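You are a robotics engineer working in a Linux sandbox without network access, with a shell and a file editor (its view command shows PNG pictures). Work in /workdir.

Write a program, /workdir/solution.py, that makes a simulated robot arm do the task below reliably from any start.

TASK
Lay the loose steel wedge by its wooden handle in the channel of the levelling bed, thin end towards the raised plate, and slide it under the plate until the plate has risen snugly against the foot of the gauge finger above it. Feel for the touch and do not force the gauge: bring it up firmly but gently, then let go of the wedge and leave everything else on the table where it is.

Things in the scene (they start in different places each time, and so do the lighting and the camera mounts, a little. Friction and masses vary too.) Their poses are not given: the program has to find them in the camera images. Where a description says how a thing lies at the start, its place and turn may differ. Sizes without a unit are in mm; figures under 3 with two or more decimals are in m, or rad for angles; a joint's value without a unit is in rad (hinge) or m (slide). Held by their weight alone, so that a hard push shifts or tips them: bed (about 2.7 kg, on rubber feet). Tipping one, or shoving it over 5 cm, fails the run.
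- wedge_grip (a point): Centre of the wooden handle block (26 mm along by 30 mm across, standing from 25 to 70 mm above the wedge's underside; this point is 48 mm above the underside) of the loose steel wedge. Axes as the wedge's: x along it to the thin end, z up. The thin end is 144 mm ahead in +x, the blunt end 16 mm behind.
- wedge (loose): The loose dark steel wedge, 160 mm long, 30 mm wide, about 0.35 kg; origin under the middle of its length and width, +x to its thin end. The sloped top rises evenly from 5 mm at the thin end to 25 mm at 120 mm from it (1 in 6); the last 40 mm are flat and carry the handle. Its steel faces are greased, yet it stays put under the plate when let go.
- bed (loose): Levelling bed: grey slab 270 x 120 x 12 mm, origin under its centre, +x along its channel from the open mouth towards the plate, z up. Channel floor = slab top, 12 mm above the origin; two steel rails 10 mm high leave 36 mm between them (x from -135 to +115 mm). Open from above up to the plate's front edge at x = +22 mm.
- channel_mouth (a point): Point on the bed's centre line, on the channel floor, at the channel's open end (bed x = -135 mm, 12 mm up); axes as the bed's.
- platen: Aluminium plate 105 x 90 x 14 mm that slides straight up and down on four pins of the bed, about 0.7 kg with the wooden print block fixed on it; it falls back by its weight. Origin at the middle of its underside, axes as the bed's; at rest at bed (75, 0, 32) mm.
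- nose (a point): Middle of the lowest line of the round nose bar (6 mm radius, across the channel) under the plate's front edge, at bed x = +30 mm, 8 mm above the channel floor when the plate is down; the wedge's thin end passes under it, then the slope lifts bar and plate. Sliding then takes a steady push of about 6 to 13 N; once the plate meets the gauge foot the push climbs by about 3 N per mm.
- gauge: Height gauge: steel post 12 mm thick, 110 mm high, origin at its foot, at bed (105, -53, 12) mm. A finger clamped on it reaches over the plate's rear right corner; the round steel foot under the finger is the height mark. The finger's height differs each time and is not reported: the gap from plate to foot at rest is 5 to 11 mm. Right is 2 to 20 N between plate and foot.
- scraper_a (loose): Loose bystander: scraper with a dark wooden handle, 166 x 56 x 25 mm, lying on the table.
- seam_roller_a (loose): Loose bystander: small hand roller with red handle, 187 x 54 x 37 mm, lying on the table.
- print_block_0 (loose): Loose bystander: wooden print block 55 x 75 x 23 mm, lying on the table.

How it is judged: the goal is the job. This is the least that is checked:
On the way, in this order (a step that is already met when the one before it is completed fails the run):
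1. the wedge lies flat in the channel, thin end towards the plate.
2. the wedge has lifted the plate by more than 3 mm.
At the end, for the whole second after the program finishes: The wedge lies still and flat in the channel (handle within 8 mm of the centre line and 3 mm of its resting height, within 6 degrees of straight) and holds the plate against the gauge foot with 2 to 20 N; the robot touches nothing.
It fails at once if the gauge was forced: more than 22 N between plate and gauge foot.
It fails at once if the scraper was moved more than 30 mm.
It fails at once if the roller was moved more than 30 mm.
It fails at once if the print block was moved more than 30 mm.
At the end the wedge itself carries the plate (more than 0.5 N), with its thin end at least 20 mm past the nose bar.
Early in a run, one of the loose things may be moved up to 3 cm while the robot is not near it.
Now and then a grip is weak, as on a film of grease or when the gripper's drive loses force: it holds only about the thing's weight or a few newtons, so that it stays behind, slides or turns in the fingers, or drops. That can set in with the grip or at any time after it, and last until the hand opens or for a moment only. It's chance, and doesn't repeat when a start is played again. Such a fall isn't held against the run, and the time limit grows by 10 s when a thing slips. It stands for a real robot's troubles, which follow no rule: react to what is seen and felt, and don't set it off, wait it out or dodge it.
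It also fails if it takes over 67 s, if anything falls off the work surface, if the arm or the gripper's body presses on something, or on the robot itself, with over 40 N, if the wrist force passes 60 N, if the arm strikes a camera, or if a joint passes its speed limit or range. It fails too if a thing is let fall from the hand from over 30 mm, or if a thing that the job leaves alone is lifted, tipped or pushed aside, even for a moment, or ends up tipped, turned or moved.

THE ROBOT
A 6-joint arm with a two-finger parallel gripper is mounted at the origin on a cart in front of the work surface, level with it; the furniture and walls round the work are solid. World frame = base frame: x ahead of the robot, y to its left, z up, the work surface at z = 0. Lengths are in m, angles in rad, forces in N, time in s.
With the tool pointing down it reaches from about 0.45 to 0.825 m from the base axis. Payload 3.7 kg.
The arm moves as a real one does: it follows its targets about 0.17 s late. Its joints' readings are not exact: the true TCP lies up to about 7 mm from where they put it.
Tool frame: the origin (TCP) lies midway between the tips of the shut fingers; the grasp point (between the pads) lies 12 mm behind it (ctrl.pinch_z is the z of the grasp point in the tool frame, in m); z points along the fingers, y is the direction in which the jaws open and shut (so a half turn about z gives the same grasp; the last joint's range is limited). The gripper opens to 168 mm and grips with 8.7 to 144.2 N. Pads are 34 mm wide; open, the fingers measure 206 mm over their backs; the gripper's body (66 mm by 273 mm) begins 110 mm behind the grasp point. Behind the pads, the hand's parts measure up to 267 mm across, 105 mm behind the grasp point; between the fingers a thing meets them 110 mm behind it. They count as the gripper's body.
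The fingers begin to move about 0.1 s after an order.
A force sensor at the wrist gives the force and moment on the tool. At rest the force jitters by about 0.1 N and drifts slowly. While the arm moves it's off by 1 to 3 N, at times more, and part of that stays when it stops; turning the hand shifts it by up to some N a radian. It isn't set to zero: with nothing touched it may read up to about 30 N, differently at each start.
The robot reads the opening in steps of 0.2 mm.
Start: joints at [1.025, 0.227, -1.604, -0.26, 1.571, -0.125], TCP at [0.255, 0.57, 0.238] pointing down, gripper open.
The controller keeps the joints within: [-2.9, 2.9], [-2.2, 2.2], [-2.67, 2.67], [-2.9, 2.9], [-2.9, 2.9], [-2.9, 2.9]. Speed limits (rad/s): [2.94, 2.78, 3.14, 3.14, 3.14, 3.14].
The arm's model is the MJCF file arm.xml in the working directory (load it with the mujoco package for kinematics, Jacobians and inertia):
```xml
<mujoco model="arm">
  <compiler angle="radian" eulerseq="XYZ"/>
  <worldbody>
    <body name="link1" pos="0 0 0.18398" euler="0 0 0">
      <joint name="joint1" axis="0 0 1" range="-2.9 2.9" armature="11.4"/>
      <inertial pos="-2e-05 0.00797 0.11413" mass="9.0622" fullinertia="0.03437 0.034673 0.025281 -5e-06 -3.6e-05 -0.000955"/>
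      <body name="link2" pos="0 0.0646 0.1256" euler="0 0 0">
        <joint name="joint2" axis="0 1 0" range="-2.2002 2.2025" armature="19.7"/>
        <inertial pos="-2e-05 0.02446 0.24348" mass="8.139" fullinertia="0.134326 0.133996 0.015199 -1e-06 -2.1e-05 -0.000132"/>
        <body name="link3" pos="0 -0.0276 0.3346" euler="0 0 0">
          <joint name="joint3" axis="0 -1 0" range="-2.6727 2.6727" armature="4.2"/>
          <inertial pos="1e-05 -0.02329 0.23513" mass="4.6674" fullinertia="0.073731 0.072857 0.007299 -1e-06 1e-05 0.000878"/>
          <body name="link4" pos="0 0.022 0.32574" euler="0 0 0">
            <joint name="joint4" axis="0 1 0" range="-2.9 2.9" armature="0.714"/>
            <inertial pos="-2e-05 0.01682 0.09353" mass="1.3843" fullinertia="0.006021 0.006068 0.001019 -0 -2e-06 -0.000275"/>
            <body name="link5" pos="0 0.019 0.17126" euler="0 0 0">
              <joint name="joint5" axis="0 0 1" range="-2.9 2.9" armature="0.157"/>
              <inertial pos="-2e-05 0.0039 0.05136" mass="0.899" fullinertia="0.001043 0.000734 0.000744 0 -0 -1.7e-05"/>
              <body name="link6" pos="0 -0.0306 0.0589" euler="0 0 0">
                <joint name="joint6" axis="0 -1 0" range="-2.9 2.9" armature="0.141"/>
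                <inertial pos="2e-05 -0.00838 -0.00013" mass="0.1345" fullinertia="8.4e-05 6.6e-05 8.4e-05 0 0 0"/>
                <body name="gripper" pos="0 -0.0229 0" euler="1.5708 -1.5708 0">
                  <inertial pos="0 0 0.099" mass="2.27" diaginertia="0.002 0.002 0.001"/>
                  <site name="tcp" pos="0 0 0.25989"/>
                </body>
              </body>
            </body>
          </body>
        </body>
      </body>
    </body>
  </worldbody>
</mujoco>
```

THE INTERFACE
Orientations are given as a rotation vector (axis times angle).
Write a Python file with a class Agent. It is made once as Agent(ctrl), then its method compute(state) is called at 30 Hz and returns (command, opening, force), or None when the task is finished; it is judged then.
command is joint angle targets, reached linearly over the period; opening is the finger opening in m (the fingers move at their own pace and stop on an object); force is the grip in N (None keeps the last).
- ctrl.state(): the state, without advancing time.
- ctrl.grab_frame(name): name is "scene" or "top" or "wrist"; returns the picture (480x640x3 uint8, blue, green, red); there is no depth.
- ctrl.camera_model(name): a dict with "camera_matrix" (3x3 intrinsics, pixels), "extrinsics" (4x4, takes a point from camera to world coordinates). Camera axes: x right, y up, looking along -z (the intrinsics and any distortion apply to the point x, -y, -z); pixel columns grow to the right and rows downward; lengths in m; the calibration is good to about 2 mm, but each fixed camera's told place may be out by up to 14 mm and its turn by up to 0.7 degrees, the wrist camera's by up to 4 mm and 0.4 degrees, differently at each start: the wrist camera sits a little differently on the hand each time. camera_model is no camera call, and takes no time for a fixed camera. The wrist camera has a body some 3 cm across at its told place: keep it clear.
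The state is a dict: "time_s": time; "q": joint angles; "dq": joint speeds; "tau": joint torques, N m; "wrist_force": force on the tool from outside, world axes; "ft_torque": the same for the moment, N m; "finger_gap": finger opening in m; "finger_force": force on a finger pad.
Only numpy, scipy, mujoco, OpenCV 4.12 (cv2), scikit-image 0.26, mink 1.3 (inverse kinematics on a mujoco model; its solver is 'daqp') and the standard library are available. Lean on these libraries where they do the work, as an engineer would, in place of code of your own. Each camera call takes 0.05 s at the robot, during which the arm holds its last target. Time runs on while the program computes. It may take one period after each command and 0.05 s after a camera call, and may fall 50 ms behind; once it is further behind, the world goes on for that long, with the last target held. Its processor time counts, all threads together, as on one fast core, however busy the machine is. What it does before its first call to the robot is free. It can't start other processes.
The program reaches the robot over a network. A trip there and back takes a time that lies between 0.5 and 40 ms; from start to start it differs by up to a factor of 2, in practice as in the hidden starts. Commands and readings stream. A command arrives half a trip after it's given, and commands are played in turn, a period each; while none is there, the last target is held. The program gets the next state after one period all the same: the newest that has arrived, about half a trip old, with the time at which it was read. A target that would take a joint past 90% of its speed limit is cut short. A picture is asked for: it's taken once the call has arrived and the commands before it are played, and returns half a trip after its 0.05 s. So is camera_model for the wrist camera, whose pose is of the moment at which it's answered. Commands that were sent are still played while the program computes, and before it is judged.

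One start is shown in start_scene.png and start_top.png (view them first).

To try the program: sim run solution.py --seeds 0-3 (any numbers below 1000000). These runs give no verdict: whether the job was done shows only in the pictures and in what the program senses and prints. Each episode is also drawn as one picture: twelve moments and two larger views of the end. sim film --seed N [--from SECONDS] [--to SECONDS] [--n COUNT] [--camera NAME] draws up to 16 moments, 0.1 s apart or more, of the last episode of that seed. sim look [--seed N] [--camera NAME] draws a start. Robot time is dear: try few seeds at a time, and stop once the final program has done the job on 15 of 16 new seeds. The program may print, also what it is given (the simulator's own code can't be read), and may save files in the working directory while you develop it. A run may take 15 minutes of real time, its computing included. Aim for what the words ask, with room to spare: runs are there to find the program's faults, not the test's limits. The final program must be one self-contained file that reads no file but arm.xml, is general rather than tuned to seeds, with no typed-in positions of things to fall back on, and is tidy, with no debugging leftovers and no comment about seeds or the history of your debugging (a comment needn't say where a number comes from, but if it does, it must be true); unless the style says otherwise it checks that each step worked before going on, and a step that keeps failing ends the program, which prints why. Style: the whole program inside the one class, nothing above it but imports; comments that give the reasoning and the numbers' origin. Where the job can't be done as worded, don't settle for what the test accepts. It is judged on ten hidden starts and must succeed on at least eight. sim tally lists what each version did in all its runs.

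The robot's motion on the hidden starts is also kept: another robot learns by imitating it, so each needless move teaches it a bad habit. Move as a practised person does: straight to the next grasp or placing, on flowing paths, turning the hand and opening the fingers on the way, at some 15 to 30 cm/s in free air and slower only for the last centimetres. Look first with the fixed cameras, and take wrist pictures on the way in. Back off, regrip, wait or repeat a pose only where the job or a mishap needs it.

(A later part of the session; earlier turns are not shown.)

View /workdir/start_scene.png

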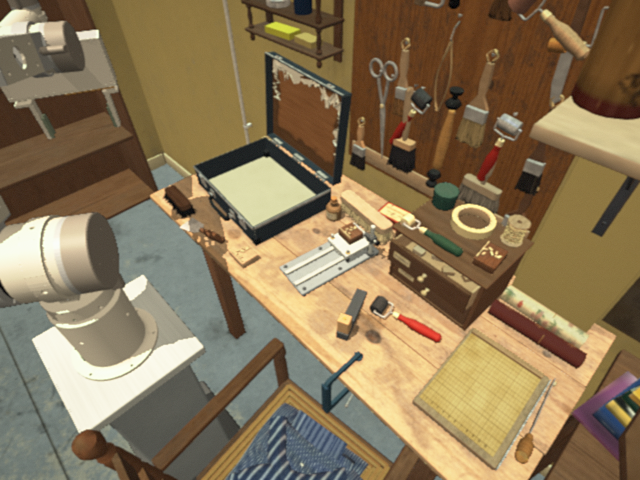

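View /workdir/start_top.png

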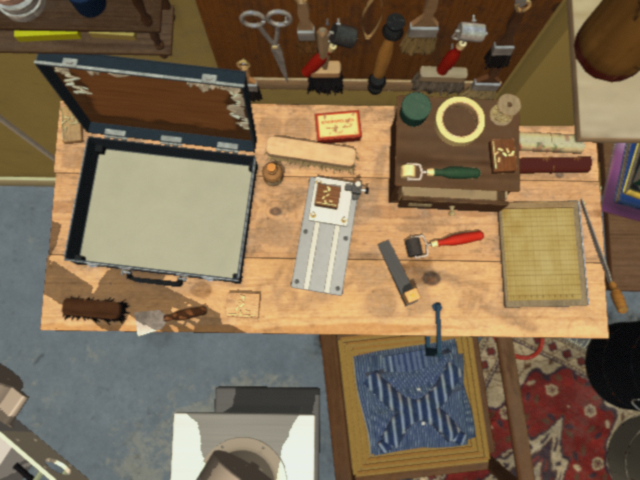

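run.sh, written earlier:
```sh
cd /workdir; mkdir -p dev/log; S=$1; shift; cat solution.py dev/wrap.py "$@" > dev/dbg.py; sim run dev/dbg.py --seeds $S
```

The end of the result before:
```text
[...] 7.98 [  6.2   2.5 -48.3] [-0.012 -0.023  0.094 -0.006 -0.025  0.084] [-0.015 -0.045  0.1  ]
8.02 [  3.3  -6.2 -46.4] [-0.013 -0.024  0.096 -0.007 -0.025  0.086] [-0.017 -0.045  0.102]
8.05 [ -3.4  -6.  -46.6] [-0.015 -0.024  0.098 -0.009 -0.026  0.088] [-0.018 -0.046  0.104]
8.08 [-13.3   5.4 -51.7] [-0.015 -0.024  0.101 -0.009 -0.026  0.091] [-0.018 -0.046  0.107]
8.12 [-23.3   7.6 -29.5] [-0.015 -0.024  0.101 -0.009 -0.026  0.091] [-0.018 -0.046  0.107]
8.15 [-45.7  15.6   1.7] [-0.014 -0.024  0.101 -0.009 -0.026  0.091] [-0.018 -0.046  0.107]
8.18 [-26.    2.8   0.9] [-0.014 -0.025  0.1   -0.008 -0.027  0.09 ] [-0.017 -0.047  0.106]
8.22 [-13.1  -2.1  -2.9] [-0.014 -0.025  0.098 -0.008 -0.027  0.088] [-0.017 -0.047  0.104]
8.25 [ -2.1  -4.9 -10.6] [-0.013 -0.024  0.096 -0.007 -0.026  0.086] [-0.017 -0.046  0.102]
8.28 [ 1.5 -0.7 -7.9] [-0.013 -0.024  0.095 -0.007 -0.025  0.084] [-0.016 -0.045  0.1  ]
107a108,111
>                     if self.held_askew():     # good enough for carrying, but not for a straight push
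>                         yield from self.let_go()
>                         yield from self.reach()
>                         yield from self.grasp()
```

```bash
cd /workdir; sed -i "s/^L,V,F=pickle.load(open('dev\/log\/2228591254.*/print('low knob',tri([(8,(322,135)),(9,(320,132))]));sys.exit()/" dev/t15.py; python dev/t15.py | tail -1; PYTHONPATH=dev:$PYTHONPATH python - <<'E'
from ed import *
rep("""            # A turn costs little during a long reach""","""            # The finger tips have to go where the handle is, so less room is asked for them.
            room = self.room(self.finger_points(pick, self.OPENING))
            cost += (max(0.0, 0.01 - room) / 0.006) ** 2 if room > -0.005 else np.inf
            # A turn costs little during a long reach""")
between("    def room(self, points):","        distances = []",'''    def finger_points(self, pose, gap):
        """Points along the fingers' edges, with the pads the gap apart."""
        x, side, z = np.mgrid[-0.018:0.018:2j, -1:1:5j, -0.012:0.108:9j].reshape(3, -1)
        return self.apply(self.frame(pose), np.c_[x, side * (gap / 2 + 0.016 + 0.11 * z), z])

    def room(self, points):
        """Least distance from the points to the chest of drawers and the gauge, negative inside them."""
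        # Boxes measured in pictures, a few mm too large: the chest with the tools on it, its open
        # top drawer, its two knobs, and the gauge with its clamp.
        obstacles = ((self.chest, (0.004, -0.3, 0), (0.3, 0.005, 0.23)),
                     (self.chest, (-0.029, -0.3, 0.087), (0.3, -0.005, 0.172)),
                     (self.chest, (-0.049, -0.138, 0.125), (0, -0.108, 0.15)),
                     (self.chest, (-0.02, -0.138, 0.04), (0.01, -0.108, 0.07)),
                     (self.bed, (0.09, -0.08, 0), (0.12, -0.04, 0.122)))
''')
between("        def room_at(share, bow):","    def hand_on_wedge(",'''        def room_at(share, bow):
            pose = start + share * (end - start)
            pose[0] -= 4 * share * (1 - share) * bow
            blade = self.apply(self.frame(pose) @ self.held, self.blade)
            return np.array([self.room(np.vstack([blade, self.finger_points(pose, self.width)])),
                             self.room(self.body_points(pose))])

        needed = np.minimum(room_at(0, 0), room_at(1, 0)).clip(max=0.025)
        for bow in np.arange(0, 0.09, 0.02):
            if all((room_at(share, bow) >= needed).all() for share in np.arange(0.1, 1, 0.1)):
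                break
        return -bow, 0.0

    def find_way_out(self, view, hold):
        """The shortest slide that frees the thin end from under the roller, or the handle from under the drawer."""
        wedge, pick = self.frame(self.wedge), self.hand_on_wedge(hold)
        own = self.cover(view, (self.blade, self.handle), wedge) > 0
        if view.on_bed[own].mean() > 0.3:
            return np.zeros(2)
        points, body = self.neighbours(view, own), self.body_points(pick)
        grasped = np.vstack([self.finger_points(pick, 0.03), self.apply(wedge, self.handle)])
        rising = np.vstack([grasped + (0, 0, share * self.CARRY_Z) for share in (0.5, 1.0)])

        def overlap(shift, rear, front, margin):
            """How many points are within the margin of that stretch of the shifted wedge."""
            x, y = (points - shift).T
            return np.sum((x > rear - margin) & (x < front + margin) & (abs(y) < 0.015 + margin))

        thin = 0.085      # only from here on is the blade thin enough (15 mm) to get under the roller
        tip_free = overlap(0, thin, self.TIP, 0.003) < 4 and overlap(0, thin, self.TIP, 0.005) < 60
        if tip_free and self.room(rising) > self.LEAST_ROOM:
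            return np.zeros(2)

        def cost(shift):
            way = wedge[:3, :2] @ shift
            if self.room(body + way) < self.LEAST_ROOM:
                return np.inf
            above = overlap(shift, thin, self.TIP, 0.002) + 0.1 * overlap(shift, thin, self.TIP, 0.008)
            above += 10000 * max(0.0, 0.01 - self.room(rising + way))     # a mm of drawer counts as ten points
            return above + sum(overlap(share * np.array(shift), -0.016, thin, 0.004) for share in (0.5, 1.0))

        # Lengthwise is safest: the blade sweeps the least of the table.
        shifts = itertools.product(np.arange(-0.06, 0.041, 0.005), np.arange(-0.03, 0.031, 0.005))
        best_cost, best = np.inf, np.zeros(2)
        for effort, shift in sorted((np.abs(shift) @ (700, 1800), shift) for shift in shifts):
            if effort < best_cost and (total := effort + cost(shift)) < best_cost:
                best_cost, best = total, shift
        return wedge[:2, :2] @ best

''')
rep('''    def mark_bed(self, view, plate_hides=True):''','''    def neighbours(self, view, own):
        """Points of the things on the table round the wedge (whose pixels are `own`), in its frame."""
        # A thing is red, or grey beside the wedge, or thin and bright over it; small specks are knots.
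        greyness = view.grey / self.table_level(view, self.wedge)
        wire = view.light > 1.5 * cv2.morphologyEx(view.light, cv2.MORPH_OPEN, np.ones((9, 9)))
        things = (greyness < 0.7) | (greyness > 1.3) & (wire | ~own)
        things &= cv2.dilate(view.hidden, np.ones((11, 11))) == 0
        count, labels = cv2.connectedComponents(things.astype(np.uint8))
        rows, columns = np.nonzero(np.bincount(labels[things & ~own], minlength=count)[labels] > 100)
        # The roller's axis is about 16 mm above the table.
        points = self.unproject(view, np.c_[columns, rows], self.wedge[2] + 0.016)
        points = self.apply(np.linalg.inv(self.frame(self.wedge)), points)[:, :2]
        return points[(abs(points - (0.055, 0)) < (0.14, 0.055)).all(1)]

    def mark_bed(self, view, plate_hides=True):''')
rep("""            self.move(look, self.time_to(look))
""","""            while self.room(self.finger_points(look, self.OPENING)) < 0.025:
                look[0] -= 0.01       # back from the chest
            self.move(look, self.time_to(look))
""")
# one transform per thing, not per box
between("        obstacles = ((self.chest, (0.004","    def carry_bow",'''        chest = (((0.004, -0.3, 0), (0.3, 0.005, 0.23)), ((-0.029, -0.3, 0.087), (0.3, -0.005, 0.172)),
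                 ((-0.049, -0.138, 0.125), (0, -0.108, 0.15)), ((-0.02, -0.138, 0.04), (0.01, -0.108, 0.07)))
        gauge = (((0.09, -0.08, 0), (0.12, -0.04, 0.122)),)
        distances = []
        for pose, boxes in ((self.chest, chest), (self.bed, gauge)):
            local = self.apply(np.linalg.inv(self.frame(pose)), points).T.copy()
            boxes = np.array(boxes)[..., None]
            beyond = np.maximum(boxes[:, 0] - local, local - boxes[:, 1])
            distances.append((np.linalg.norm(beyond.clip(0), axis=1) + beyond.max(1).clip(max=0)).min())
        return min(distances)

''')
save()
E
python dev/lint.py; cp dev/R.npy dev/R0.npy; sed -i 's/+\[108\]/+[108,207]/' dev/t13.py; python dev/t13.py >/dev/null; python - <<'E'
import numpy as np
np.set_printoptions(suppress=True,precision=3)
a=np.load('dev/R0.npy');b=np.load('dev/R.npy')
for x,y in zip(a,b):
    if abs(x[4:7]-y[4:7]).max()>.0005: print(x[0],x[4:7],y[4:7])
print(b[-1,:7])
E
cat dev/t9.py
```

```text
low knob [-0.0201 -0.1125  0.0935]
undefined set() unused {'compute'} longest 119
0.0 [-90.     -8.      0.034] [-90.     -8.      0.024]
4.0 [90.    -8.     0.027] [ 90.    -16.      0.032]
5.0 [90.    -8.     0.091] [90.    -8.     0.074]
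10.0 [90.    -8.     0.029] [90.    -8.     0.027]
11.0 [ 90.    -32.      0.015] [-21.     40.      0.014]
14.0 [90.     0.     0.051] [90.    0.    0.05]
17.0 [90.     0.     0.065] [90.     0.     0.047]
20.0 [90.    0.    0.06] [90.     0.     0.045]
22.0 [90.    -8.     0.029] [ 90.    -16.      0.031]
28.0 [-90.    -24.      0.017] [-90.    -16.      0.011]
29.0 [90.     0.     0.055] [90.     0.     0.038]
35.0 [90.     0.     0.134] [90.     0.     0.126]
36.0 [-90.      8.      0.057] [-90.      8.      0.043]
37.0 [90.    -8.     0.079] [90.    -8.     0.068]
38.0 [90.    -8.     0.059] [90.    -8.     0.048]
41.0 [90.    -8.     0.051] [90.    -8.     0.043]
43.0 [90.     0.     0.045] [90.    0.    0.04]
44.0 [90.     0.     0.095] [90.     0.     0.085]
45.0 [-90.     -8.      0.018] [-90.     -8.      0.013]
46.0 [-90.      0.      0.094] [-90.      0.      0.089]
49.0 [90.     0.     0.062] [90.     0.     0.044]
50.0 [90.     0.     0.094] [90.     0.     0.089]
51.0 [90.   -8.    0.03] [90.     0.     0.015]
53.0 [90.     0.     0.089] [90.     0.     0.079]
54.0 [90.     0.     0.084] [90.    0.    0.08]
[207.     -0.097  -0.012 141.729  21.     32.      0.033]
from refit import *
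np.set_printoptions(precision=2,linewidth=200)
A.chest=np.array([.626,-.328,-.008,-.06,0,0]);T=[]
for f in sorted(glob.glob('dev/log/2*.pkl')):
    L,V,F=pickle.load(open(f,'rb'));W=[i for i in range(len(V)) if V[i][1][0,0]<380];j=min(W,key=lambda i:abs(V[i][3]['dq']).sum());mt=A.mount=np.linalg.inv(A.hand(V[j][3]['q']))@V[j][2]
    print(f);prev=None
    for vid,n,(q,p),p0 in F:
        if n>2: continue
        t=V[vid][3]['time_s'];i=max(i for i,l in enumerate(L) if l['time_s']<t);l=L[i-1];v=wv(A,V,vid,mt);A.bed=L[i]['bed']
        if l['ph'] in('lift','carry'):
            held=[x['held'] for x in L[:i] if x['ph']=='lift'][-1]
            A.mark_bed(v,False);e=A.pose_of(v.hand@held);print('  hold',np.array([A.agreement(v,A.wedge_shape,e-[0,0,k,0,0,0]) for k in np.arange(-.016,.025,.004)]),'pivot',np.array([A.agreement(v,A.wedge_shape,A.pose_of(v.hand@held@A.frame([0,0,.055,0,a,0])@A.frame([0,0,-.055,0,0,0]))) for a in(-.1,-.4)]))
        if l['ph']=='grasp' and prev:
            v,A.wedge,I=prev;A.mark_bed(v);t0=time.time();w=A.find_way_out(v,np.linalg.inv(L[i]['held']));print('  out',A.frame(A.wedge)[:2,:2].T@w*1000,'%.3f'%(time.time()-t0))
        prev=(v,p,V[vid][0])
        if f[8:18] in('2194116439','2194118746','2194184872') and q>.5 and t<7 and len(T)<6:
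            I=V[vid][0].copy();B=A.frame(A.chest)
            for b in(A.box((0,60),(-280,5),(0,200)),A.box((-33,0),(-255,-5),(95,167))):
                u=A.project(v,A.apply(B,b)).astype(int)
                for a in range(8):
                    for k in(1,2,4): cv2.line(I,u[a],u[a^k],(0,255,255))
            T.append(I[:380])
cv2.imwrite('dev/m.png',np.vstack([np.hstack(T[:3]),np.hstack(T[3:6])]))
```

```bash
cd /workdir; cat > dev/t16.py <<'E'
from t4 import *
R=np.load('dev/R.npy');A=Agent(C(0));A.state=D['st'];A.q=A.state['q'].copy();A.target=A.pose_of(A.hand());A.survey()
for r in R:
    A.wedge,A.chest,A.bed=r[7:13],r[13:19],r[19:25]
    t=time.time();H=A.choose_grasp();t=time.time()-t;p=A.hand_on_wedge(H);g=np.vstack([A.finger_points(p,.03),A.apply(A.frame(A.wedge),A.handle)])
    ris=A.room(np.vstack([g+(0,0,.034),g+(0,0,.068)]))
    if ris<.02 or r[0] in(11,51,28): print(r[0],r[4:7],'fing %.3f rising %.3f t %.3f'%(A.room(A.finger_points(p,.056)),ris,t))
    if r[0] in(11,51):
      for turn,lean in ((90,0),(90,-8),(90,-16),(90,-24),(90,-32),(90,-40),(0,16),(0,32)):
        for z in(.055,.071):
          p=A.hand_on_wedge(A.frame([0,0,z,*np.radians((turn,lean)),0]));print('    ',turn,lean,z,'%.3f %.3f'%(A.room(A.body_points(p)),A.room(A.finger_points(p,.056))))
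E
python dev/t16.py
```

```text
10.0 [90.     -8.      0.0266] fing 0.029 rising 0.019 t 0.010
11.0 [-21.      40.       0.0144] fing 0.002 rising -0.004 t 0.288
     90 0 0.055 -0.032 -0.024
     90 0 0.071 -0.032 -0.023
     90 -8 0.055 -0.021 -0.016
     90 -8 0.071 -0.021 -0.016
     90 -16 0.055 -0.010 -0.011
     90 -16 0.071 -0.010 -0.012
     90 -24 0.055 -0.003 -0.006
     90 -24 0.071 0.001 -0.009
     90 -32 0.055 0.001 -0.005
     90 -32 0.071 0.010 -0.009
     90 -40 0.055 0.002 -0.002
     90 -40 0.071 0.012 -0.007
     0 16 0.055 -0.036 -0.010
     0 16 0.071 -0.036 -0.012
     0 32 0.055 -0.013 -0.006
     0 32 0.071 -0.013 -0.009
12.0 [ 90.     -24.       0.0267] fing 0.011 rising 0.003 t 0.030
19.0 [-90.     -48.       0.0219] fing 0.039 rising 0.019 t 0.087
28.0 [-90.     -16.       0.0112] fing 0.060 rising 0.071 t 0.133
32.0 [ 0.     16.      0.0179] fing 0.025 rising 0.017 t 0.085
51.0 [90.      0.      0.0146] fing 0.001 rising 0.015 t 0.104
     90 0 0.055 0.014 0.000
     90 0 0.071 0.017 0.001
     90 -8 0.055 0.030 -0.002
     90 -8 0.071 0.032 -0.001
     90 -16 0.055 0.046 -0.003
     90 -16 0.071 0.048 -0.002
     90 -24 0.055 0.047 -0.002
     90 -24 0.071 0.063 -0.002
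     90 -32 0.055 0.046 -0.002
     90 -32 0.071 0.061 -0.002
     90 -40 0.055 0.048 -0.000
     90 -40 0.071 0.061 -0.000
     0 16 0.055 -0.045 -0.006
     0 16 0.071 -0.044 -0.003
     0 32 0.055 -0.025 -0.001
     0 32 0.071 -0.025 -0.001
108.0 [21.     24.      0.0365] fing 0.016 rising 0.001 t 0.285
207.0 [21.     32.      0.0331] fing 0.006 rising -0.013 t 0.302
```

```bash
cd /workdir; PYTHONPATH=dev:$PYTHONPATH python - <<'E'
from ed import *
rep("""            # The finger tips have to go where the handle is, so less room is asked for them.
            room = self.room(self.finger_points(pick, self.OPENING))
            cost += (max(0.0, 0.01 - room) / 0.006) ** 2 if room > -0.005 else np.inf
""","""            # The fingers have to go where the handle is, so they may use up the 10 mm by which
            # they and the drawer are drawn too large.
            room = self.room(self.finger_points(pick, self.OPENING)) + 0.01
            cost += (max(0.0, 0.015 - room) / 0.01) ** 2 if room > 0 else np.inf
""")
rep("{skew: 3 + 4 * abs(skew)","{skew: 4 + 4 * abs(skew)")
rep("# Boxes measured in pictures, a few mm too large","# Boxes judged from pictures, a few mm too large")
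save()
E
python dev/t13.py >/dev/null; python dev/t16.py | grep -v '^  '; python - <<'E'
import numpy as np
np.set_printoptions(suppress=True,precision=3)
a=np.load('dev/R0.npy');b=np.load('dev/R.npy')
for x,y in zip(a,b):
    if abs(x[4:6]-y[4:6]).max()>.0005: print('changed',x[0],x[4:7],y[4:7])
E
cat > dev/t17.py <<'E'
from refit import *
import v17
np.set_printoptions(precision=1,linewidth=200)
B=v17.Agent(C(0));B.state=A.state
CH={'2228591254':[.623,-.326,-.006],'2225817456':[.632,-.33,-.008]}
for f in sorted(glob.glob('dev/log/2*.pkl')):
    L,V,F=pickle.load(open(f,'rb'));W=[i for i in range(len(V)) if V[i][1][0,0]<380]
    if not W: continue
    j=min(W,key=lambda i:abs(V[i][3]['dq']).sum());mt=A.mount=B.mount=np.linalg.inv(A.hand(V[j][3]['q']))@V[j][2];prev=None
    A.chest=B.chest=np.r_[CH.get(f[8:18],[.626,-.328,-.008]),-.06,0,0]
    for vid,n,(q,p),p0 in F:
        if n>2: continue
        t=V[vid][3]['time_s'];i=max(i for i,l in enumerate(L) if l['time_s']<t);l=L[i-1];v=wv(A,V,vid,mt);A.bed=B.bed=L[i]['bed']
        if l['ph']=='grasp' and prev and L[i]['held'] is not None:
            v,A.wedge=prev;B.wedge=A.wedge;A.mark_bed(v);h=np.linalg.inv(L[i]['held']);t0=time.time();w=A.find_way_out(v,h);t0=time.time()-t0;w0=B.find_way_out(v,h);R=A.frame(A.wedge)[:2,:2].T*1000
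            if w.any() or w0.any(): print(f[8:18],'old',R@w0,'new',R@w,'%.3f'%t0)
        prev=(v,p)
E
python dev/t17.py
```

```text
10.0 [90.     -8.      0.0266] fing 0.029 rising 0.019 t 0.011
11.0 [ 90.     -40.       0.0122] fing -0.007 rising -0.009 t 0.115
12.0 [ 90.     -24.       0.0267] fing 0.011 rising 0.003 t 0.031
19.0 [-90.     -48.       0.0219] fing 0.039 rising 0.019 t 0.088
28.0 [-90.     -16.       0.0112] fing 0.060 rising 0.071 t 0.142
32.0 [ 0.     16.      0.0179] fing 0.025 rising 0.017 t 0.085
51.0 [90.     -8.      0.0299] fing -0.002 rising 0.011 t 0.038
108.0 [21.     24.      0.0365] fing 0.016 rising 0.001 t 0.304
207.0 [21.     32.      0.0331] fing 0.006 rising -0.013 t 0.329
changed 4.0 [90.    -8.     0.027] [ 90.    -16.      0.032]
changed 11.0 [ 90.    -32.      0.015] [ 90.    -40.      0.012]
changed 22.0 [90.    -8.     0.029] [ 90.    -16.      0.031]
changed 28.0 [-90.    -24.      0.017] [-90.    -16.      0.011]
2183322944 old [-25.   0.] new [-25.   0.] 0.013
2190208899 old [0. 0.] new [15.  0.] 0.008
2194116229 old [0. 0.] new [20.  0.] 0.009
2194118978 old [-45.  -0.] new [-45.   0.] 0.025
2197609554 old [-45.  -0.] new [-50.   0.] 0.026
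2197609605 old [0. 0.] new [ 30. -15.] 0.039
2197611019 old [-5.  0.] new [-5.  0.] 0.030
2197885119 old [-10.  -0.] new [-10.   0.] 0.009
2206790126 old [-10.  -0.] new [-10.   0.] 0.008
2210794997 old [-5.  0.] new [-5.  0.] 0.032
2228591254 old [0. 0.] new [40.  5.] 0.030
```

```bash
cd /workdir; bash dev/run.sh 11,28,207; sim tally | tail -2
```

```text
undefined set() unused {'compute'} longest 119
seed 11: ran (36.0 s, 2.19 s of it while the program computed)
  peaks (forces smoothed over 0.04 s; joint_speed as a share of its limit): {'wrist_N': 19.77, 'joint_speed': 0.62}
  printed:
      grasp [ 90. -40.] 0.071 room 0.012 [ 0.555 -0.402 -0.     3.865] [0. 0.] [ 0.617 -0.328  0.   ]
    0.00 reach 
      fit wedge 0.58 [ 568.6 -428.6  -11.6] [221.4   0.    0. ]
      grasp [-21.  24.] 0.071 room 0.012 [ 0.568 -0.428 -0.011  3.864] [0. 0.] [ 0.625 -0.333 -0.011]
      fit wedge 0.69 [ 576.4 -418.1   -9.2] [220.3   0.    0. ]
      grasp [-21.  24.] 0.067 room 0.007 [ 0.576 -0.418 -0.009  3.844] [0. 0.] [ 0.625 -0.333 -0.011]
      fit wedge 0.59 [ 574.9 -418.4   -4.1] [220.6   0.    0. ]
    9.34 grasp 
      fit wedge 0.70 [ 575.  -419.5   -4.1] [219.7   0.    0. ]
    9.78 lift [-0.0303709  -0.02603091]
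    Mishap: the wedge has slipped in the fingers
    11.12 put_down 
    log 2231814352
    15.09 look_again 
      grasp [ 0. 16.] 0.071 room 0.016 [ 0.548 -0.445 -0.009 -2.79 ] [0. 0.] [ 0.625 -0.333 -0.011]
    16.09 reach 
      fit wedge 0.85 [ 548.5 -445.1   -9. ] [-159.9    0.     0. ]
      grasp [ 0. 16.] 0.071 room 0.016 [ 0.548 -0.445 -0.009 -2.791] [0. 0.] [ 0.625 -0.333 -0.011]
      fit wedge 0.82 [ 549.6 -443.7  -10.3] [-159.8    0.     0. ]
    19.14 grasp 
      fit wedge 0.79 [ 548.9 -445.    -6.1] [-159.8    0.     0. ]
    19.57 lift [-0.02000507 -0.01802213]
    20.68 carry 
      fit bed 0.82 [ 518.9 -188.1   -6. ] [-12.4   0.    0. ]
      fit bed 0.78 [ 517.8 -188.6   -8. ] [-12.5   0.    0. ]
    23.94 lay 
    25.72 slide 
    The plate bears on the gauge with about 11 N (the push climbed from 4.0 to 10.5 N).
    33.72 finish 
      fit wedge 0.76 [ 486.3 -181.1   -0.6] [-11.3   0.5   0.1]
    34.62  
    log 2231814352
seed 28: ran (21.89 s, 0.6 s of it while the program computed)
  peaks (forces smoothed over 0.04 s; joint_speed as a share of its limit): {'wrist_N': 16.1, 'joint_speed': 0.52}
  printed:
      grasp [-90.  -8.] 0.071 room 0.008 [ 0.496 -0.326 -0.     2.614] [0. 0.] [ 0.635 -0.308  0.   ]
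    0.00 reach 
      fit wedge 0.94 [ 473.4 -344.9  -10.4] [148.6   0.    0. ]
      grasp [-90.  -8.] 0.071 room 0.013 [ 0.473 -0.345 -0.01   2.594] [0. 0.] [ 0.632 -0.322 -0.01 ]
      fit wedge 0.95 [ 473.9 -343.6   -8.1] [148.4   0.    0. ]
    6.09 grasp 
      fit wedge 0.98 [ 469.9 -342.4  -11.2] [148.4   0.    0. ]
    6.53 lift [0. 0.]
    7.08 carry 
      fit bed 0.69 [ 538.  -158.8   -9.6] [2. 0. 0.]
      fit bed 0.76 [ 535.9 -160.3   -9.5] [1.8 0.  0. ]
    9.86 lay 
    12.34 slide 
    The plate bears on the gauge with about 11 N (the push climbed from 3.6 to 9.2 N).
    19.57 finish 
      fit wedge 0.93 [ 499.6 -163.5    0.3] [ 2.   0.4 -0.1]
    20.51  
    log 2231814885
seed 207: ran (27.06 s, 1.13 s of it while the program computed)
  peaks (forces smoothed over 0.04 s; joint_speed as a share of its limit): {'wrist_N': 19.19, 'joint_speed': 0.48}
  printed:
      grasp [21. 24.] 0.055 room 0.019 [ 0.573 -0.383 -0.     2.459] [0. 0.] [ 0.622 -0.332  0.   ]
    0.00 reach 
      fit wedge 0.73 [ 586.4 -371.1   -5.6] [140.1   0.    0. ]
      grasp [21. 32.] 0.055 room 0.024 [ 0.586 -0.371 -0.006  2.446] [0. 0.] [ 0.623 -0.326 -0.006]
      fit wedge 0.79 [ 587.3 -372.3   -6.6] [139.8   0.    0. ]
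    7.00 grasp 
      fit wedge 0.93 [ 588.1 -370.2   -5.8] [141.7   0.    0. ]
    7.40 lift [-0.03377969  0.02199847]
    8.73 carry 
      fit bed 0.76 [ 546.4 -171.5   -7.6] [1.1 0.  0. ]
      fit bed 0.74 [ 546.4 -171.3   -7.5] [1.2 0.  0. ]
    13.51 lay 
    15.32 let_go 
      grasp [0. 8.] 0.055 room 0.133 [ 0.41  -0.174  0.008  0.021] [-0. -0.] [ 0.623 -0.326 -0.006]
    16.19 reach 
      fit wedge 0.64 [ 411.5 -175.     9.9] [ 0.7 -0.  -0. ]
      grasp [0. 8.] 0.055 room 0.133 [ 0.412 -0.175  0.01   0.012] [-0. -0.] [ 0.623 -0.326 -0.006]
      fit wedge 0.56 [ 412.3 -175.6    8. ] [ 0.5 -0.  -0. ]
    18.32 grasp 
      fit wedge 0.43 [ 411.9 -174.    10.4] [ 0.3 -0.  -0. ]
    19.22 slide 
    The plate bears on the gauge with about 11 N (the push climbed from 3.9 to 10.0 N).
    24.78 finish 
      fit wedge 0.69 [ 492.6 -171.8   -3.4] [ 4.3  0.1 -0. ]
    25.68  
    log 2231811496
seed 11 drawn, picture: /workdir/pics/film_66_11.png
seed 28 drawn, picture: /workdir/pics/film_66_28.png
seed 207 drawn, picture: /workdir/pics/film_66_207.png
3 run
version 19, dev/dbg.py: 3 runs, on seeds 11,28,207; peak wrist force 20 N, highest fall 0 mm, largest shift of a thing to be left alone 44 mm
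The program as it stands hasn't run.
```

```bash
cd /workdir; python dev/show.py 2231814352 2231811496
```

View /workdir/dev/m2.png

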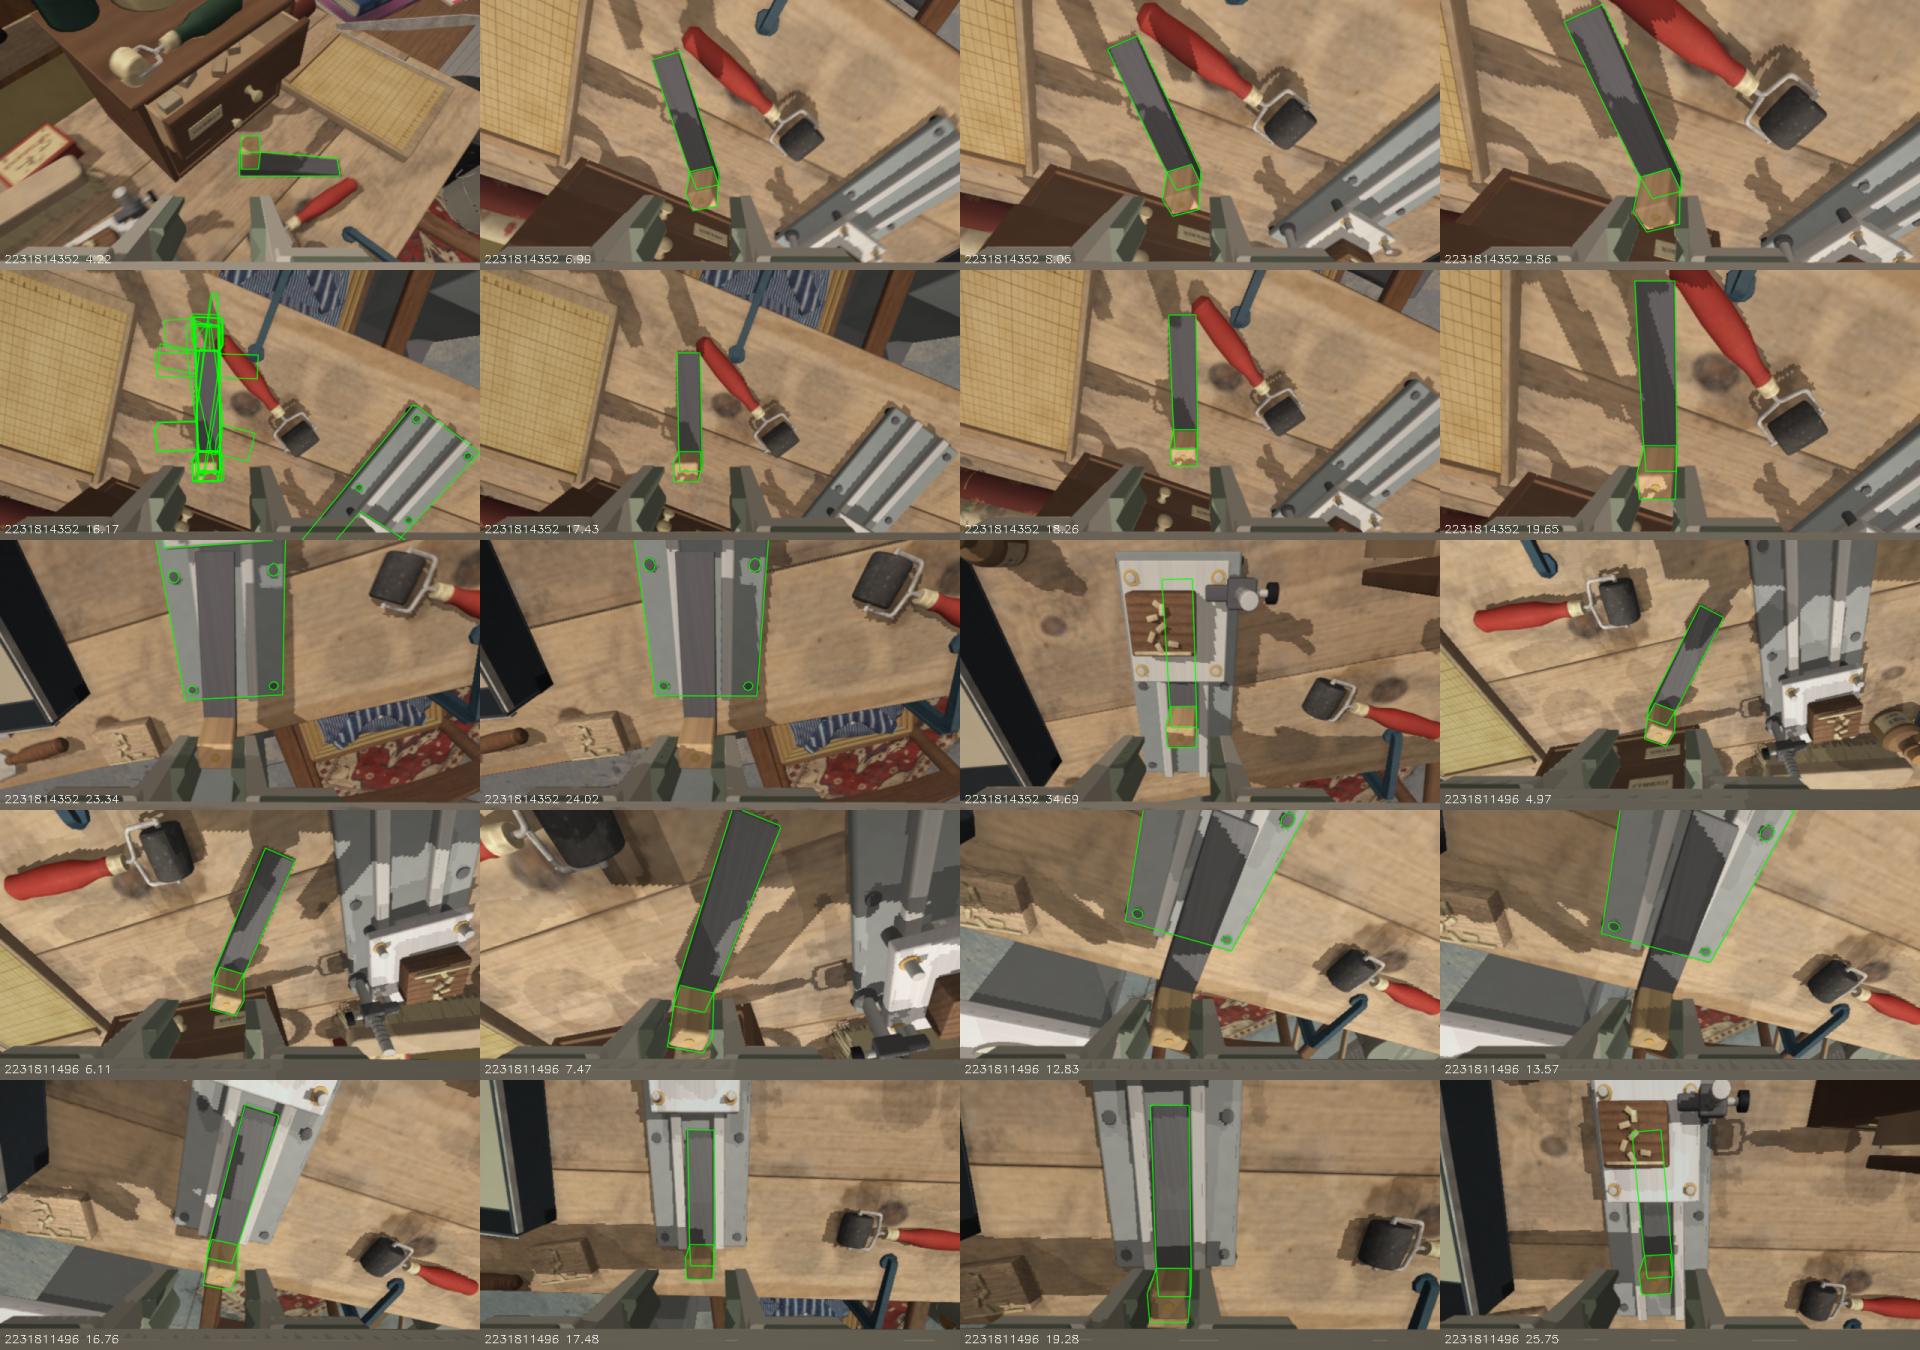

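```bash
cd /workdir; cat > dev/t18.py <<'E'
from refit import *
np.set_printoptions(precision=1)
for tag,a,b in(('2231814352',9.5,11.2),('2231811496',7.2,15.3)):
    L,V,F=pickle.load(open(f'dev/log/{tag}.pkl','rb'));G=[l for l in L if a<l['time_s']<b]
    for l in G[::2 if b<12 else 20]: print('%.2f'%l['time_s'],l['ph'],l['wrist_force']-G[0]['wrist_force'],'%.1f %.0f'%(l['finger_gap']*1e3,l['finger_force']),'z %.1f'%(A.hand(l['q'])[2,3]*1e3))
L,V,F=pickle.load(open('dev/log/2231814352.pkl','rb'));A.chest=np.array([.625,-.333,-.011,-.06,0,0]);T=[]
for i in (0,2,4):
    I,K,E,st=V[i];v=A.view(I,K,E);I=I.copy()
    for bx,c in((A.box((-29,-28.9),(-260,-5),(87,172)),(255,255,0)),(A.box((-49,-29),(-138,-108),(125,150)),(0,255,0)),(A.box((-20,4),(-138,-108),(40,70)),(0,0,255))): draw(A,v,[(bx,0)],A.chest if i else np.array([.617,-.328,0,-.06,0,0]),I,col=c)
    T.append(I if i else cv2.resize(I[130:290,340:553],(640,480),interpolation=cv2.INTER_CUBIC))
U=[cv2.resize(V[i][0][220:380,310:523],(640,480),interpolation=cv2.INTER_CUBIC) for i in(1,3)]
L2,V2,F2=pickle.load(open('dev/log/2197609605.pkl','rb'))
np.set_printoptions(precision=3)
for vid,n,(q,p),p0 in F2: print(vid,n,round(q,2),p[:4])
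print(A.pose_of(np.linalg.inv([l['held'] for l in L2 if l['held'] is not None][0])))
U.append(V2[[f[0] for f in F2 if f[1]==2][-2]][0])
cv2.imwrite('dev/m.png',np.vstack([np.hstack(T),np.hstack(U)]))
E
python dev/t18.py
```

View /workdir/dev/m.png

```text
9.51 grasp [0. 0. 0.] 53.5 0 z 63.5
9.57 grasp [-0.4 -0.1  0.2] 45.2 0 z 63.6
9.64 grasp [ 1.5 -2.8 -2.5] 35.5 51 z 63.8
9.71 grasp [-0.4 -0.1  0.1] 34.4 70 z 63.9
9.78 lift [-0.9  0.6  2.3] 34.2 70 z 63.8
9.93 lift [-2.2 -0.2  6.5] 29.7 69 z 63.9
9.99 lift [-2.5  0.   6.9] 29.7 69 z 63.9
10.06 lift [-2.5  0.1  7. ] 29.7 69 z 63.9
10.12 lift [-2.6  0.3  7.3] 29.7 69 z 63.9
10.19 lift [0.1 2.1 4.9] 29.7 69 z 63.9
10.26 lift [2.2 2.6 6.8] 29.7 69 z 63.9
10.32 lift [2.1 2.  5.8] 29.7 69 z 63.9
10.39 lift [1.9 1.6 5.4] 29.7 69 z 63.9
10.46 lift [1.8 2.2 5.2] 29.7 69 z 64.0
10.53 lift [2.8 2.  5.4] 29.7 69 z 64.0
10.59 lift [1.5 0.8 5.2] 29.7 69 z 64.0
10.66 lift [1.1 1.1 5.9] 29.7 69 z 64.0
10.72 lift [0.6 0.5 4.5] 29.7 69 z 64.0
10.79 lift [0.6 0.8 5.2] 29.7 69 z 64.0
10.86 lift [1.  0.1 4.4] 29.7 69 z 64.0
10.93 lift [ 0.3 -0.6 -0.7] 29.7 69 z 64.1
10.99 lift [-0.  -0.2 -4.7] 29.7 69 z 64.9
11.06 lift [-0.3 -0.4 -5.2] 29.7 69 z 68.6
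11.12 put_down [-0.8 -0.  -5.5] 29.7 69 z 75.4
11.19 put_down [-0.6  0.5 -4.4] 29.7 69 z 85.0
7.23 grasp [0. 0. 0.] 44.0 0 z 49.3
7.97 lift [ 3.1 -2.   7.6] 34.5 70 z 49.4
8.63 lift [ 0.   0.9 -6.1] 34.4 70 z 52.5
9.37 carry [-0.5  0.6 -3.9] 34.4 70 z 116.7
10.03 carry [ 0.4 -0.6 -4.3] 34.4 70 z 116.0
10.70 carry [-0.9 -1.5 -3.7] 34.4 70 z 117.5
11.37 carry [ 1.1 -1.6 -2.5] 34.4 70 z 117.1
12.03 carry [ 0.3 -1.1 -3.9] 34.4 70 z 116.9
12.70 carry [ 0.7  0.5 -3. ] 34.4 70 z 117.7
13.51 lay [-0.1 -0.7 -4.4] 34.4 70 z 104.6
14.29 lay [ 0.9 -0.5 -3.5] 34.4 70 z 76.2
14.96 lay [ 0.3 -0.5 -2.9] 34.4 70 z 67.7
2 2 0.53 [ 0.568 -0.428 -0.011  3.865]
4 2 0.66 [ 0.57  -0.427 -0.011  3.861]
5 2 0.67 [ 0.566 -0.428 -0.011  3.859]
7 7 0.74 [ 0.53  -0.185 -0.015 -0.222]
8 7 0.81 [ 0.529 -0.185 -0.015 -0.225]
9 2 0.96 [ 0.499 -0.176 -0.003 -0.22 ]
[-0.004  0.001  0.072  1.574 -0.699  0.001]
```

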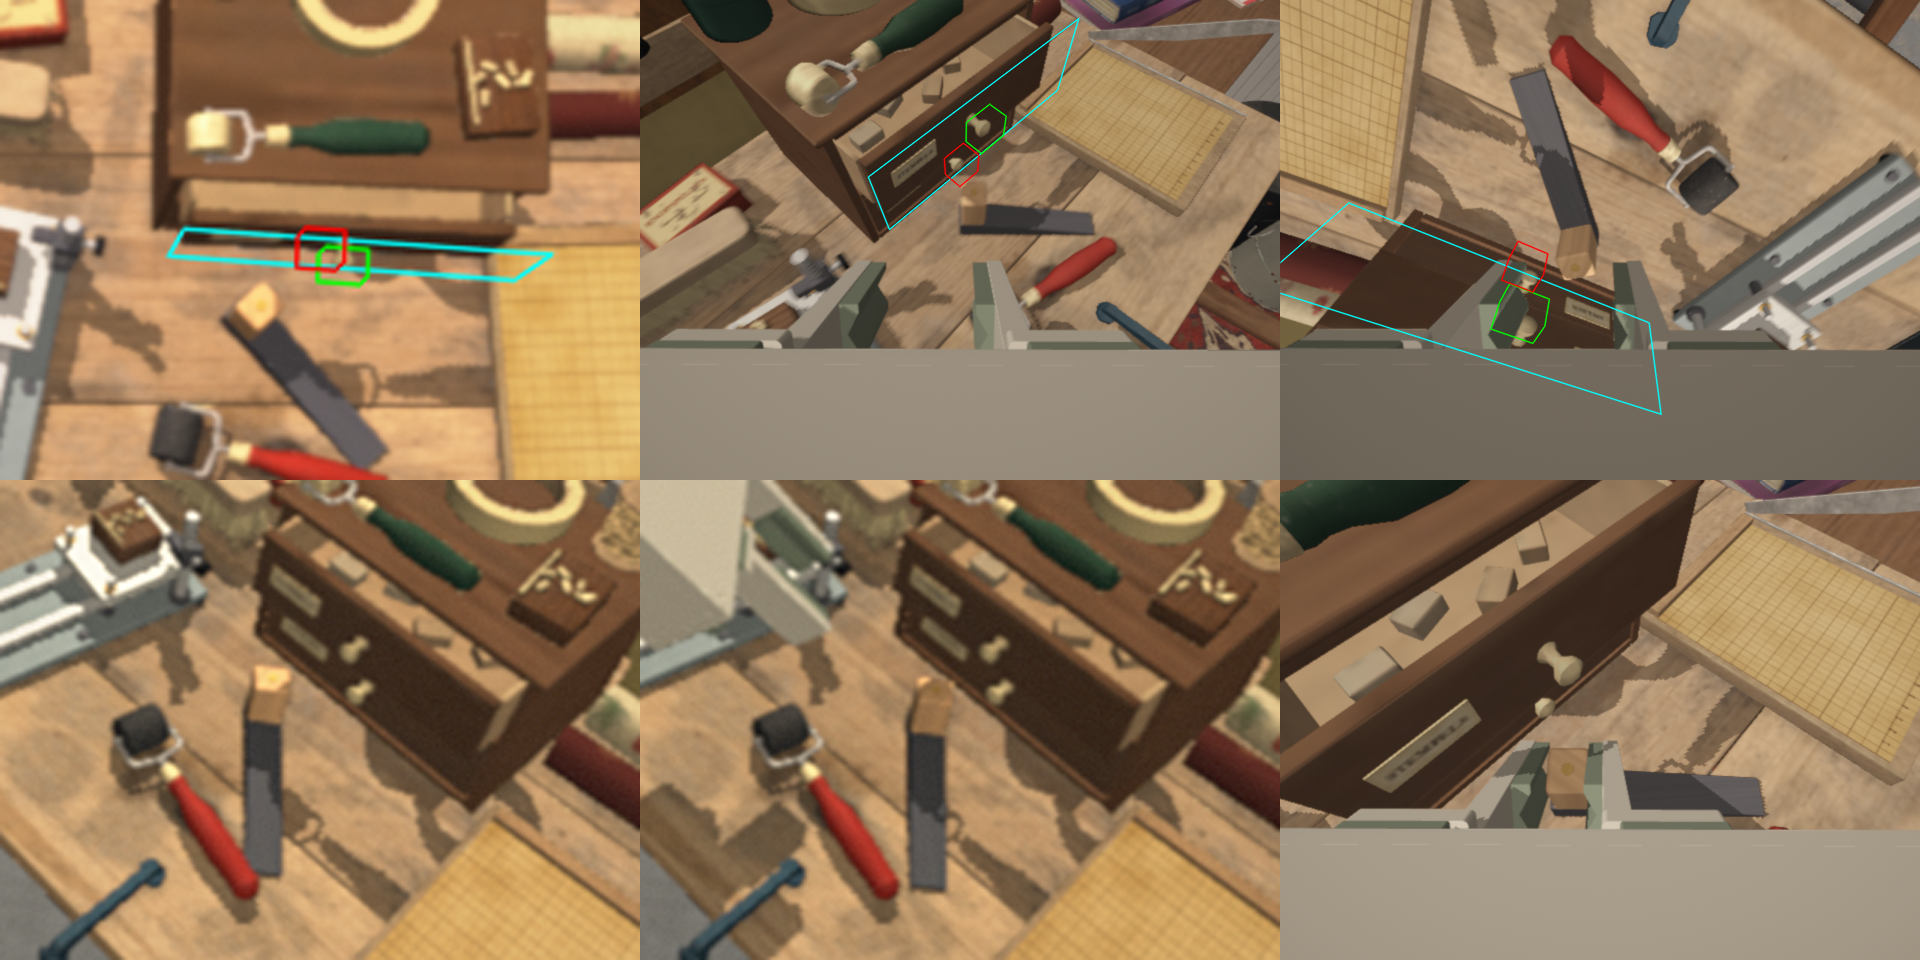

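```bash
cd /workdir; PYTHONPATH=dev:$PYTHONPATH python - <<'E'
from ed import *
rep("""        # The last joint falls 0.5 rad short of a full turn, so as a last resort the sides are taken askew.
        turns.update({skew: 4 + 4""","""        # The last joint falls 0.5 rad short of a full turn, so the sides may have to be taken askew.
        # That is the last resort: on two corners the wedge may swing square to the pads.
        turns.update({skew: 12 + 4""")
rep("((-0.049, -0.138, 0.125), (0, -0.108, 0.15)), ((-0.02, -0.138, 0.04), (0.01, -0.108, 0.07)))","((-0.045, -0.133, 0.127), (0, -0.113, 0.147)), ((-0.016, -0.133, 0.045), (0.01, -0.113, 0.065)))")
rep("""np.mgrid[-0.018:0.018:2j, -1:1:5j""","""np.mgrid[-0.017:0.017:2j, -1:1:5j""")
rep("gap / 2 + 0.016 + 0.11 * z","gap / 2 + 0.013 + 0.11 * z")
rep("""            # The fingers have to go where the handle is, so they may use up the 10 mm by which
            # they and the drawer are drawn too large.
""","""            # The fingers have to go where the handle is, so they may use up the 10 mm or so by
            # which the drawer's box is too large.
""")
rep("if tip_free and self.room(rising) > self.LEAST_ROOM:","if tip_free and self.room(rising) > 0:")
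rep("""max(0.0, 0.01 - self.room(rising + way))     # a mm""","""max(0.0, 0.002 - self.room(rising + way))    # a mm""")
save()
E
cat > dev/t19.py <<'E'
from t4 import *
A=Agent(C(0));A.state=D['st'];A.q=A.state['q'].copy();A.target=A.pose_of(A.hand());A.survey()
A.chest=np.array([.625,-.333,-.011,-.06,0,0]);A.bed=np.array([.529,-.185,-.011,-.222,0,0])
for x in(.566,.568,.572):
  A.wedge=np.array([x,-.428,-.011,3.864,0,0])
  for lean in(-32,-40,-48):
    for z in(.055,.071):
      p=A.hand_on_wedge(A.frame([0,0,z,*np.radians((90,lean)),0]));g=np.vstack([A.finger_points(p,.03),A.apply(A.frame(A.wedge),A.handle)])
      print(x,lean,z,'body %.3f fing %.3f rise %.3f'%(A.room(A.body_points(p)),A.room(A.finger_points(p,.056)),A.room(np.vstack([g+(0,0,.034),g+(0,0,.068)]))))
  t=time.time();print(A.pose_of(A.choose_grasp()),time.time()-t)
E
python dev/t19.py; python dev/t13.py >/dev/null; python dev/t16.py | grep -v '^  '; sed -i "s/^CH={/CH={'2197609605':[.625,-.333,-.011],/" dev/t17.py; python dev/t17.py
```

```text
0.566 -32 0.055 body -0.006 fing -0.005 rise -0.009
0.566 -32 0.071 body 0.000 fing -0.008 rise -0.009
0.566 -40 0.055 body -0.002 fing -0.002 rise -0.009
0.566 -40 0.071 body 0.004 fing -0.007 rise -0.009
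0.566 -48 0.055 body 0.004 fing 0.002 rise -0.009
0.566 -48 0.071 body 0.004 fing -0.005 rise -0.009
[ 0.      0.      0.071  -0.36    0.4189  0.    ] 0.2818105220794678
0.568 -32 0.055 body -0.006 fing -0.005 rise -0.011
0.568 -32 0.071 body 0.001 fing -0.008 rise -0.011
0.568 -40 0.055 body -0.004 fing -0.004 rise -0.011
0.568 -40 0.071 body 0.004 fing -0.009 rise -0.011
0.568 -48 0.055 body 0.002 fing -0.000 rise -0.011
0.568 -48 0.071 body 0.002 fing -0.007 rise -0.011
[ 0.      0.      0.071  -0.36    0.4189  0.    ] 0.28574180603027344
0.572 -32 0.055 body -0.006 fing -0.007 rise -0.015
0.572 -32 0.071 body -0.003 fing -0.011 rise -0.015
0.572 -40 0.055 body -0.004 fing -0.004 rise -0.015
0.572 -40 0.071 body 0.004 fing -0.009 rise -0.015
0.572 -48 0.055 body -0.002 fing -0.003 rise -0.015
0.572 -48 0.071 body -0.002 fing -0.009 rise -0.015
[ 0.      0.      0.067  -0.36    0.4189  0.    ] 0.28334617614746094
11.0 [ 90.     -40.       0.0122] fing -0.004 rising -0.006 t 0.103
12.0 [ 90.     -24.       0.0267] fing 0.012 rising 0.005 t 0.030
28.0 [-90.     -16.       0.0112] fing 0.063 rising 0.074 t 0.132
32.0 [ 0.     16.      0.0179] fing 0.026 rising 0.019 t 0.084
51.0 [ 90.     -16.       0.0457] fing -0.001 rising 0.012 t 0.043
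108.0 [21.     24.      0.0365] fing 0.018 rising 0.002 t 0.293
207.0 [21.     32.      0.0331] fing 0.007 rising -0.012 t 0.315
2183322944 old [-25.   0.] new [-25.   0.] 0.012
2190208899 old [0. 0.] new [10.  0.] 0.007
2194116229 old [0. 0.] new [15.  0.] 0.008
2194118978 old [-45.  -0.] new [-45.   0.] 0.024
2197609554 old [-45.  -0.] new [-50.   0.] 0.024
2197609605 old [0. 0.] new [20. -5.] 0.021
2197611019 old [-5.  0.] new [-5.  0.] 0.029
2197885119 old [-10.  -0.] new [-10.   0.] 0.008
2206790126 old [-10.  -0.] new [-10.   0.] 0.008
2210794997 old [-5.  0.] new [-5.  0.] 0.029
2228591254 old [0. 0.] new [35.  0.] 0.014
2231811496 old [0. 0.] new [30.  0.] 0.012
2231814352 old [0. 0.] new [40.  0.] 0.014
2231814352 old [-10.  -0.] new [ 5. 10.] 0.013
```

```bash
cd /workdir; PYTHONPATH=dev:$PYTHONPATH python - <<'E'
from ed import *
rep("((-0.029, -0.3, 0.087), (0.3, -0.005, 0.172))","((-0.026, -0.3, 0.09), (0.3, -0.005, 0.172))")
rep("LEAST_ROOM = 0.005    # between gripper and chest of drawers; 30 mm is sought","LEAST_ROOM = 0.001    # between the gripper and the boxes drawn round the chest of drawers; 30 mm is sought")
rep("""            # The fingers have to go where the handle is, so they may use up the 10 mm or so by
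            # which the drawer's box is too large.
            room = self.room(self.finger_points(pick, self.OPENING)) + 0.01
            cost += (max(0.0, 0.015 - room) / 0.01) ** 2 if room > 0 else np.inf
""","""            # The fingers have to go where the handle is, so at need they may use up the boxes' margin.
            room = self.room(self.finger_points(pick, self.OPENING))
            cost += (max(0.0, 0.008 - room) / 0.01) ** 2 if room > -0.009 else np.inf
""")
save()
E
python dev/t19.py | grep '^\['; python dev/t13.py >/dev/null; python dev/t16.py | grep -v '^  '; python dev/t17.py | grep -E '^(2197609605|22285|22318)'; bash dev/run.sh 11,207; sim tally | tail -2
```

```text
[ 0.      0.      0.071   1.5708 -0.6981 -0.    ] 0.09545564651489258
[ 0.      0.      0.071   1.5708 -0.6981 -0.    ] 0.0951542854309082
[ 0.      0.      0.071   1.5708 -0.6981 -0.    ] 0.09468841552734375
11.0 [ 90.     -40.       0.0122] fing -0.001 rising -0.003 t 0.099
12.0 [ 90.     -24.       0.0294] fing 0.017 rising 0.008 t 0.025
28.0 [-90.     -16.       0.0138] fing 0.066 rising 0.077 t 0.137
51.0 [ 90.     -24.       0.0469] fing 0.001 rising 0.012 t 0.062
108.0 [21.     16.      0.0234] fing 0.019 rising 0.006 t 0.273
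207.0 [21.     24.      0.0203] fing 0.005 rising -0.008 t 0.292
2197609605 old [0. 0.] new [20. -5.] 0.013
2228591254 old [0. 0.] new [30.  0.] 0.012
2231811496 old [0. 0.] new [30.  0.] 0.013
2231814352 old [0. 0.] new [40.  0.] 0.015
2231814352 old [-10.  -0.] new [ 5. 10.] 0.014
undefined set() unused {'compute'} longest 119
seed 11: ran (22.29 s, 0.57 s of it while the program computed)
  peaks (forces smoothed over 0.04 s; joint_speed as a share of its limit): {'wrist_N': 22.52, 'joint_speed': 0.63}
  printed:
      grasp [ 90. -40.] 0.071 room 0.012 [ 0.555 -0.402 -0.     3.865] [0. 0.] [ 0.617 -0.328  0.   ]
    0.00 reach 
      fit wedge 0.55 [ 568.6 -429.1  -12.2] [221.5   0.    0. ]
      grasp [ 90. -40.] 0.071 room 0.004 [ 0.568 -0.429 -0.011  3.867] [0. 0.] [ 0.625 -0.333 -0.011]
      fit wedge 0.84 [ 570.5 -427.3  -12.3] [220.9   0.    0. ]
    5.99 grasp 
      fit wedge 1.00 [ 563.3 -430.9  -10.8] [220.6   0.    0. ]
    6.42 lift [-0.01461384 -0.0060362 ]
    7.37 carry 
      fit bed 0.78 [ 530.  -184.7  -15.1] [-12.7   0.    0. ]
      fit bed 0.81 [ 529.9 -184.9  -15.4] [-12.8   0.    0. ]
    10.93 lay 
    12.47 slide 
    The plate bears on the gauge with about 11 N (the push climbed from 4.4 to 11.2 N).
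    19.97 finish 
      fit wedge 0.97 [ 499.6 -175.9   -2.5] [-12.5   0.2   0.3]
    20.90  
    log 2233381229
seed 207: ran (31.31 s, 1.98 s of it while the program computed)
  peaks (forces smoothed over 0.04 s; joint_speed as a share of its limit): {'wrist_N': 22.18, 'joint_speed': 0.78}
  printed:
      grasp [21. 24.] 0.055 room 0.022 [ 0.573 -0.383 -0.     2.459] [0. 0.] [ 0.622 -0.332  0.   ]
    0.00 reach 
      fit wedge 0.73 [ 586.4 -371.1   -5.6] [140.1   0.    0. ]
      grasp [21. 32.] 0.061 room 0.026 [ 0.586 -0.371 -0.006  2.446] [0. 0.] [ 0.623 -0.326 -0.006]
      fit wedge 0.77 [ 587.3 -372.3   -6.6] [139.8   0.    0. ]
    7.01 grasp 
      fit wedge 0.80 [ 588.3 -370.2   -7.3] [141.7   0.    0. ]
    7.41 lift [-0.02290897  0.01936955]
    Mishap: the wedge has slipped in the fingers
    8.57 put_down 
    log 2233381538
    12.97 look_again 
      grasp [ 0. 16.] 0.055 room 0.020 [ 0.567 -0.352 -0.003  2.797] [0. 0.] [ 0.623 -0.326 -0.006]
    14.11 reach 
      fit wedge 0.88 [ 566.6 -351.6   -3.7] [160.3   0.    0. ]
      grasp [ 0. 16.] 0.055 room 0.020 [ 0.567 -0.352 -0.004  2.797] [0. 0.] [ 0.623 -0.326 -0.006]
      fit wedge 0.84 [ 567.  -351.3   -5.1] [160.   0.   0.]
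    17.06 grasp 
      fit wedge 0.94 [ 566.7 -352.5   -3.9] [159.5   0.    0. ]
    17.46 lift [0. 0.]
    17.99 carry 
      fit bed 0.77 [ 548.  -171.9   -7.3] [1. 0. 0.]
      fit bed 0.76 [ 547.8 -171.5   -7.3] [1.1 0.  0. ]
    21.88 lay 
    23.60 slide 
    The plate bears on the gauge with about 11 N (the push climbed from 3.8 to 9.5 N).
    29.03 finish 
      fit wedge 0.69 [ 491.7 -172.1   -0.5] [ 2.4  0.7 -0.1]
    29.93  
    log 2233381538
seed 11 drawn, picture: /workdir/pics/film_68_11.png
seed 207 drawn, picture: /workdir/pics/film_68_207.png
2 run
version 20, dev/dbg.py: 2 runs, on seeds 11,207; peak wrist force 22 N, highest fall 0 mm, largest shift of a thing to be left alone 0 mm
The program as it stands hasn't run.
```

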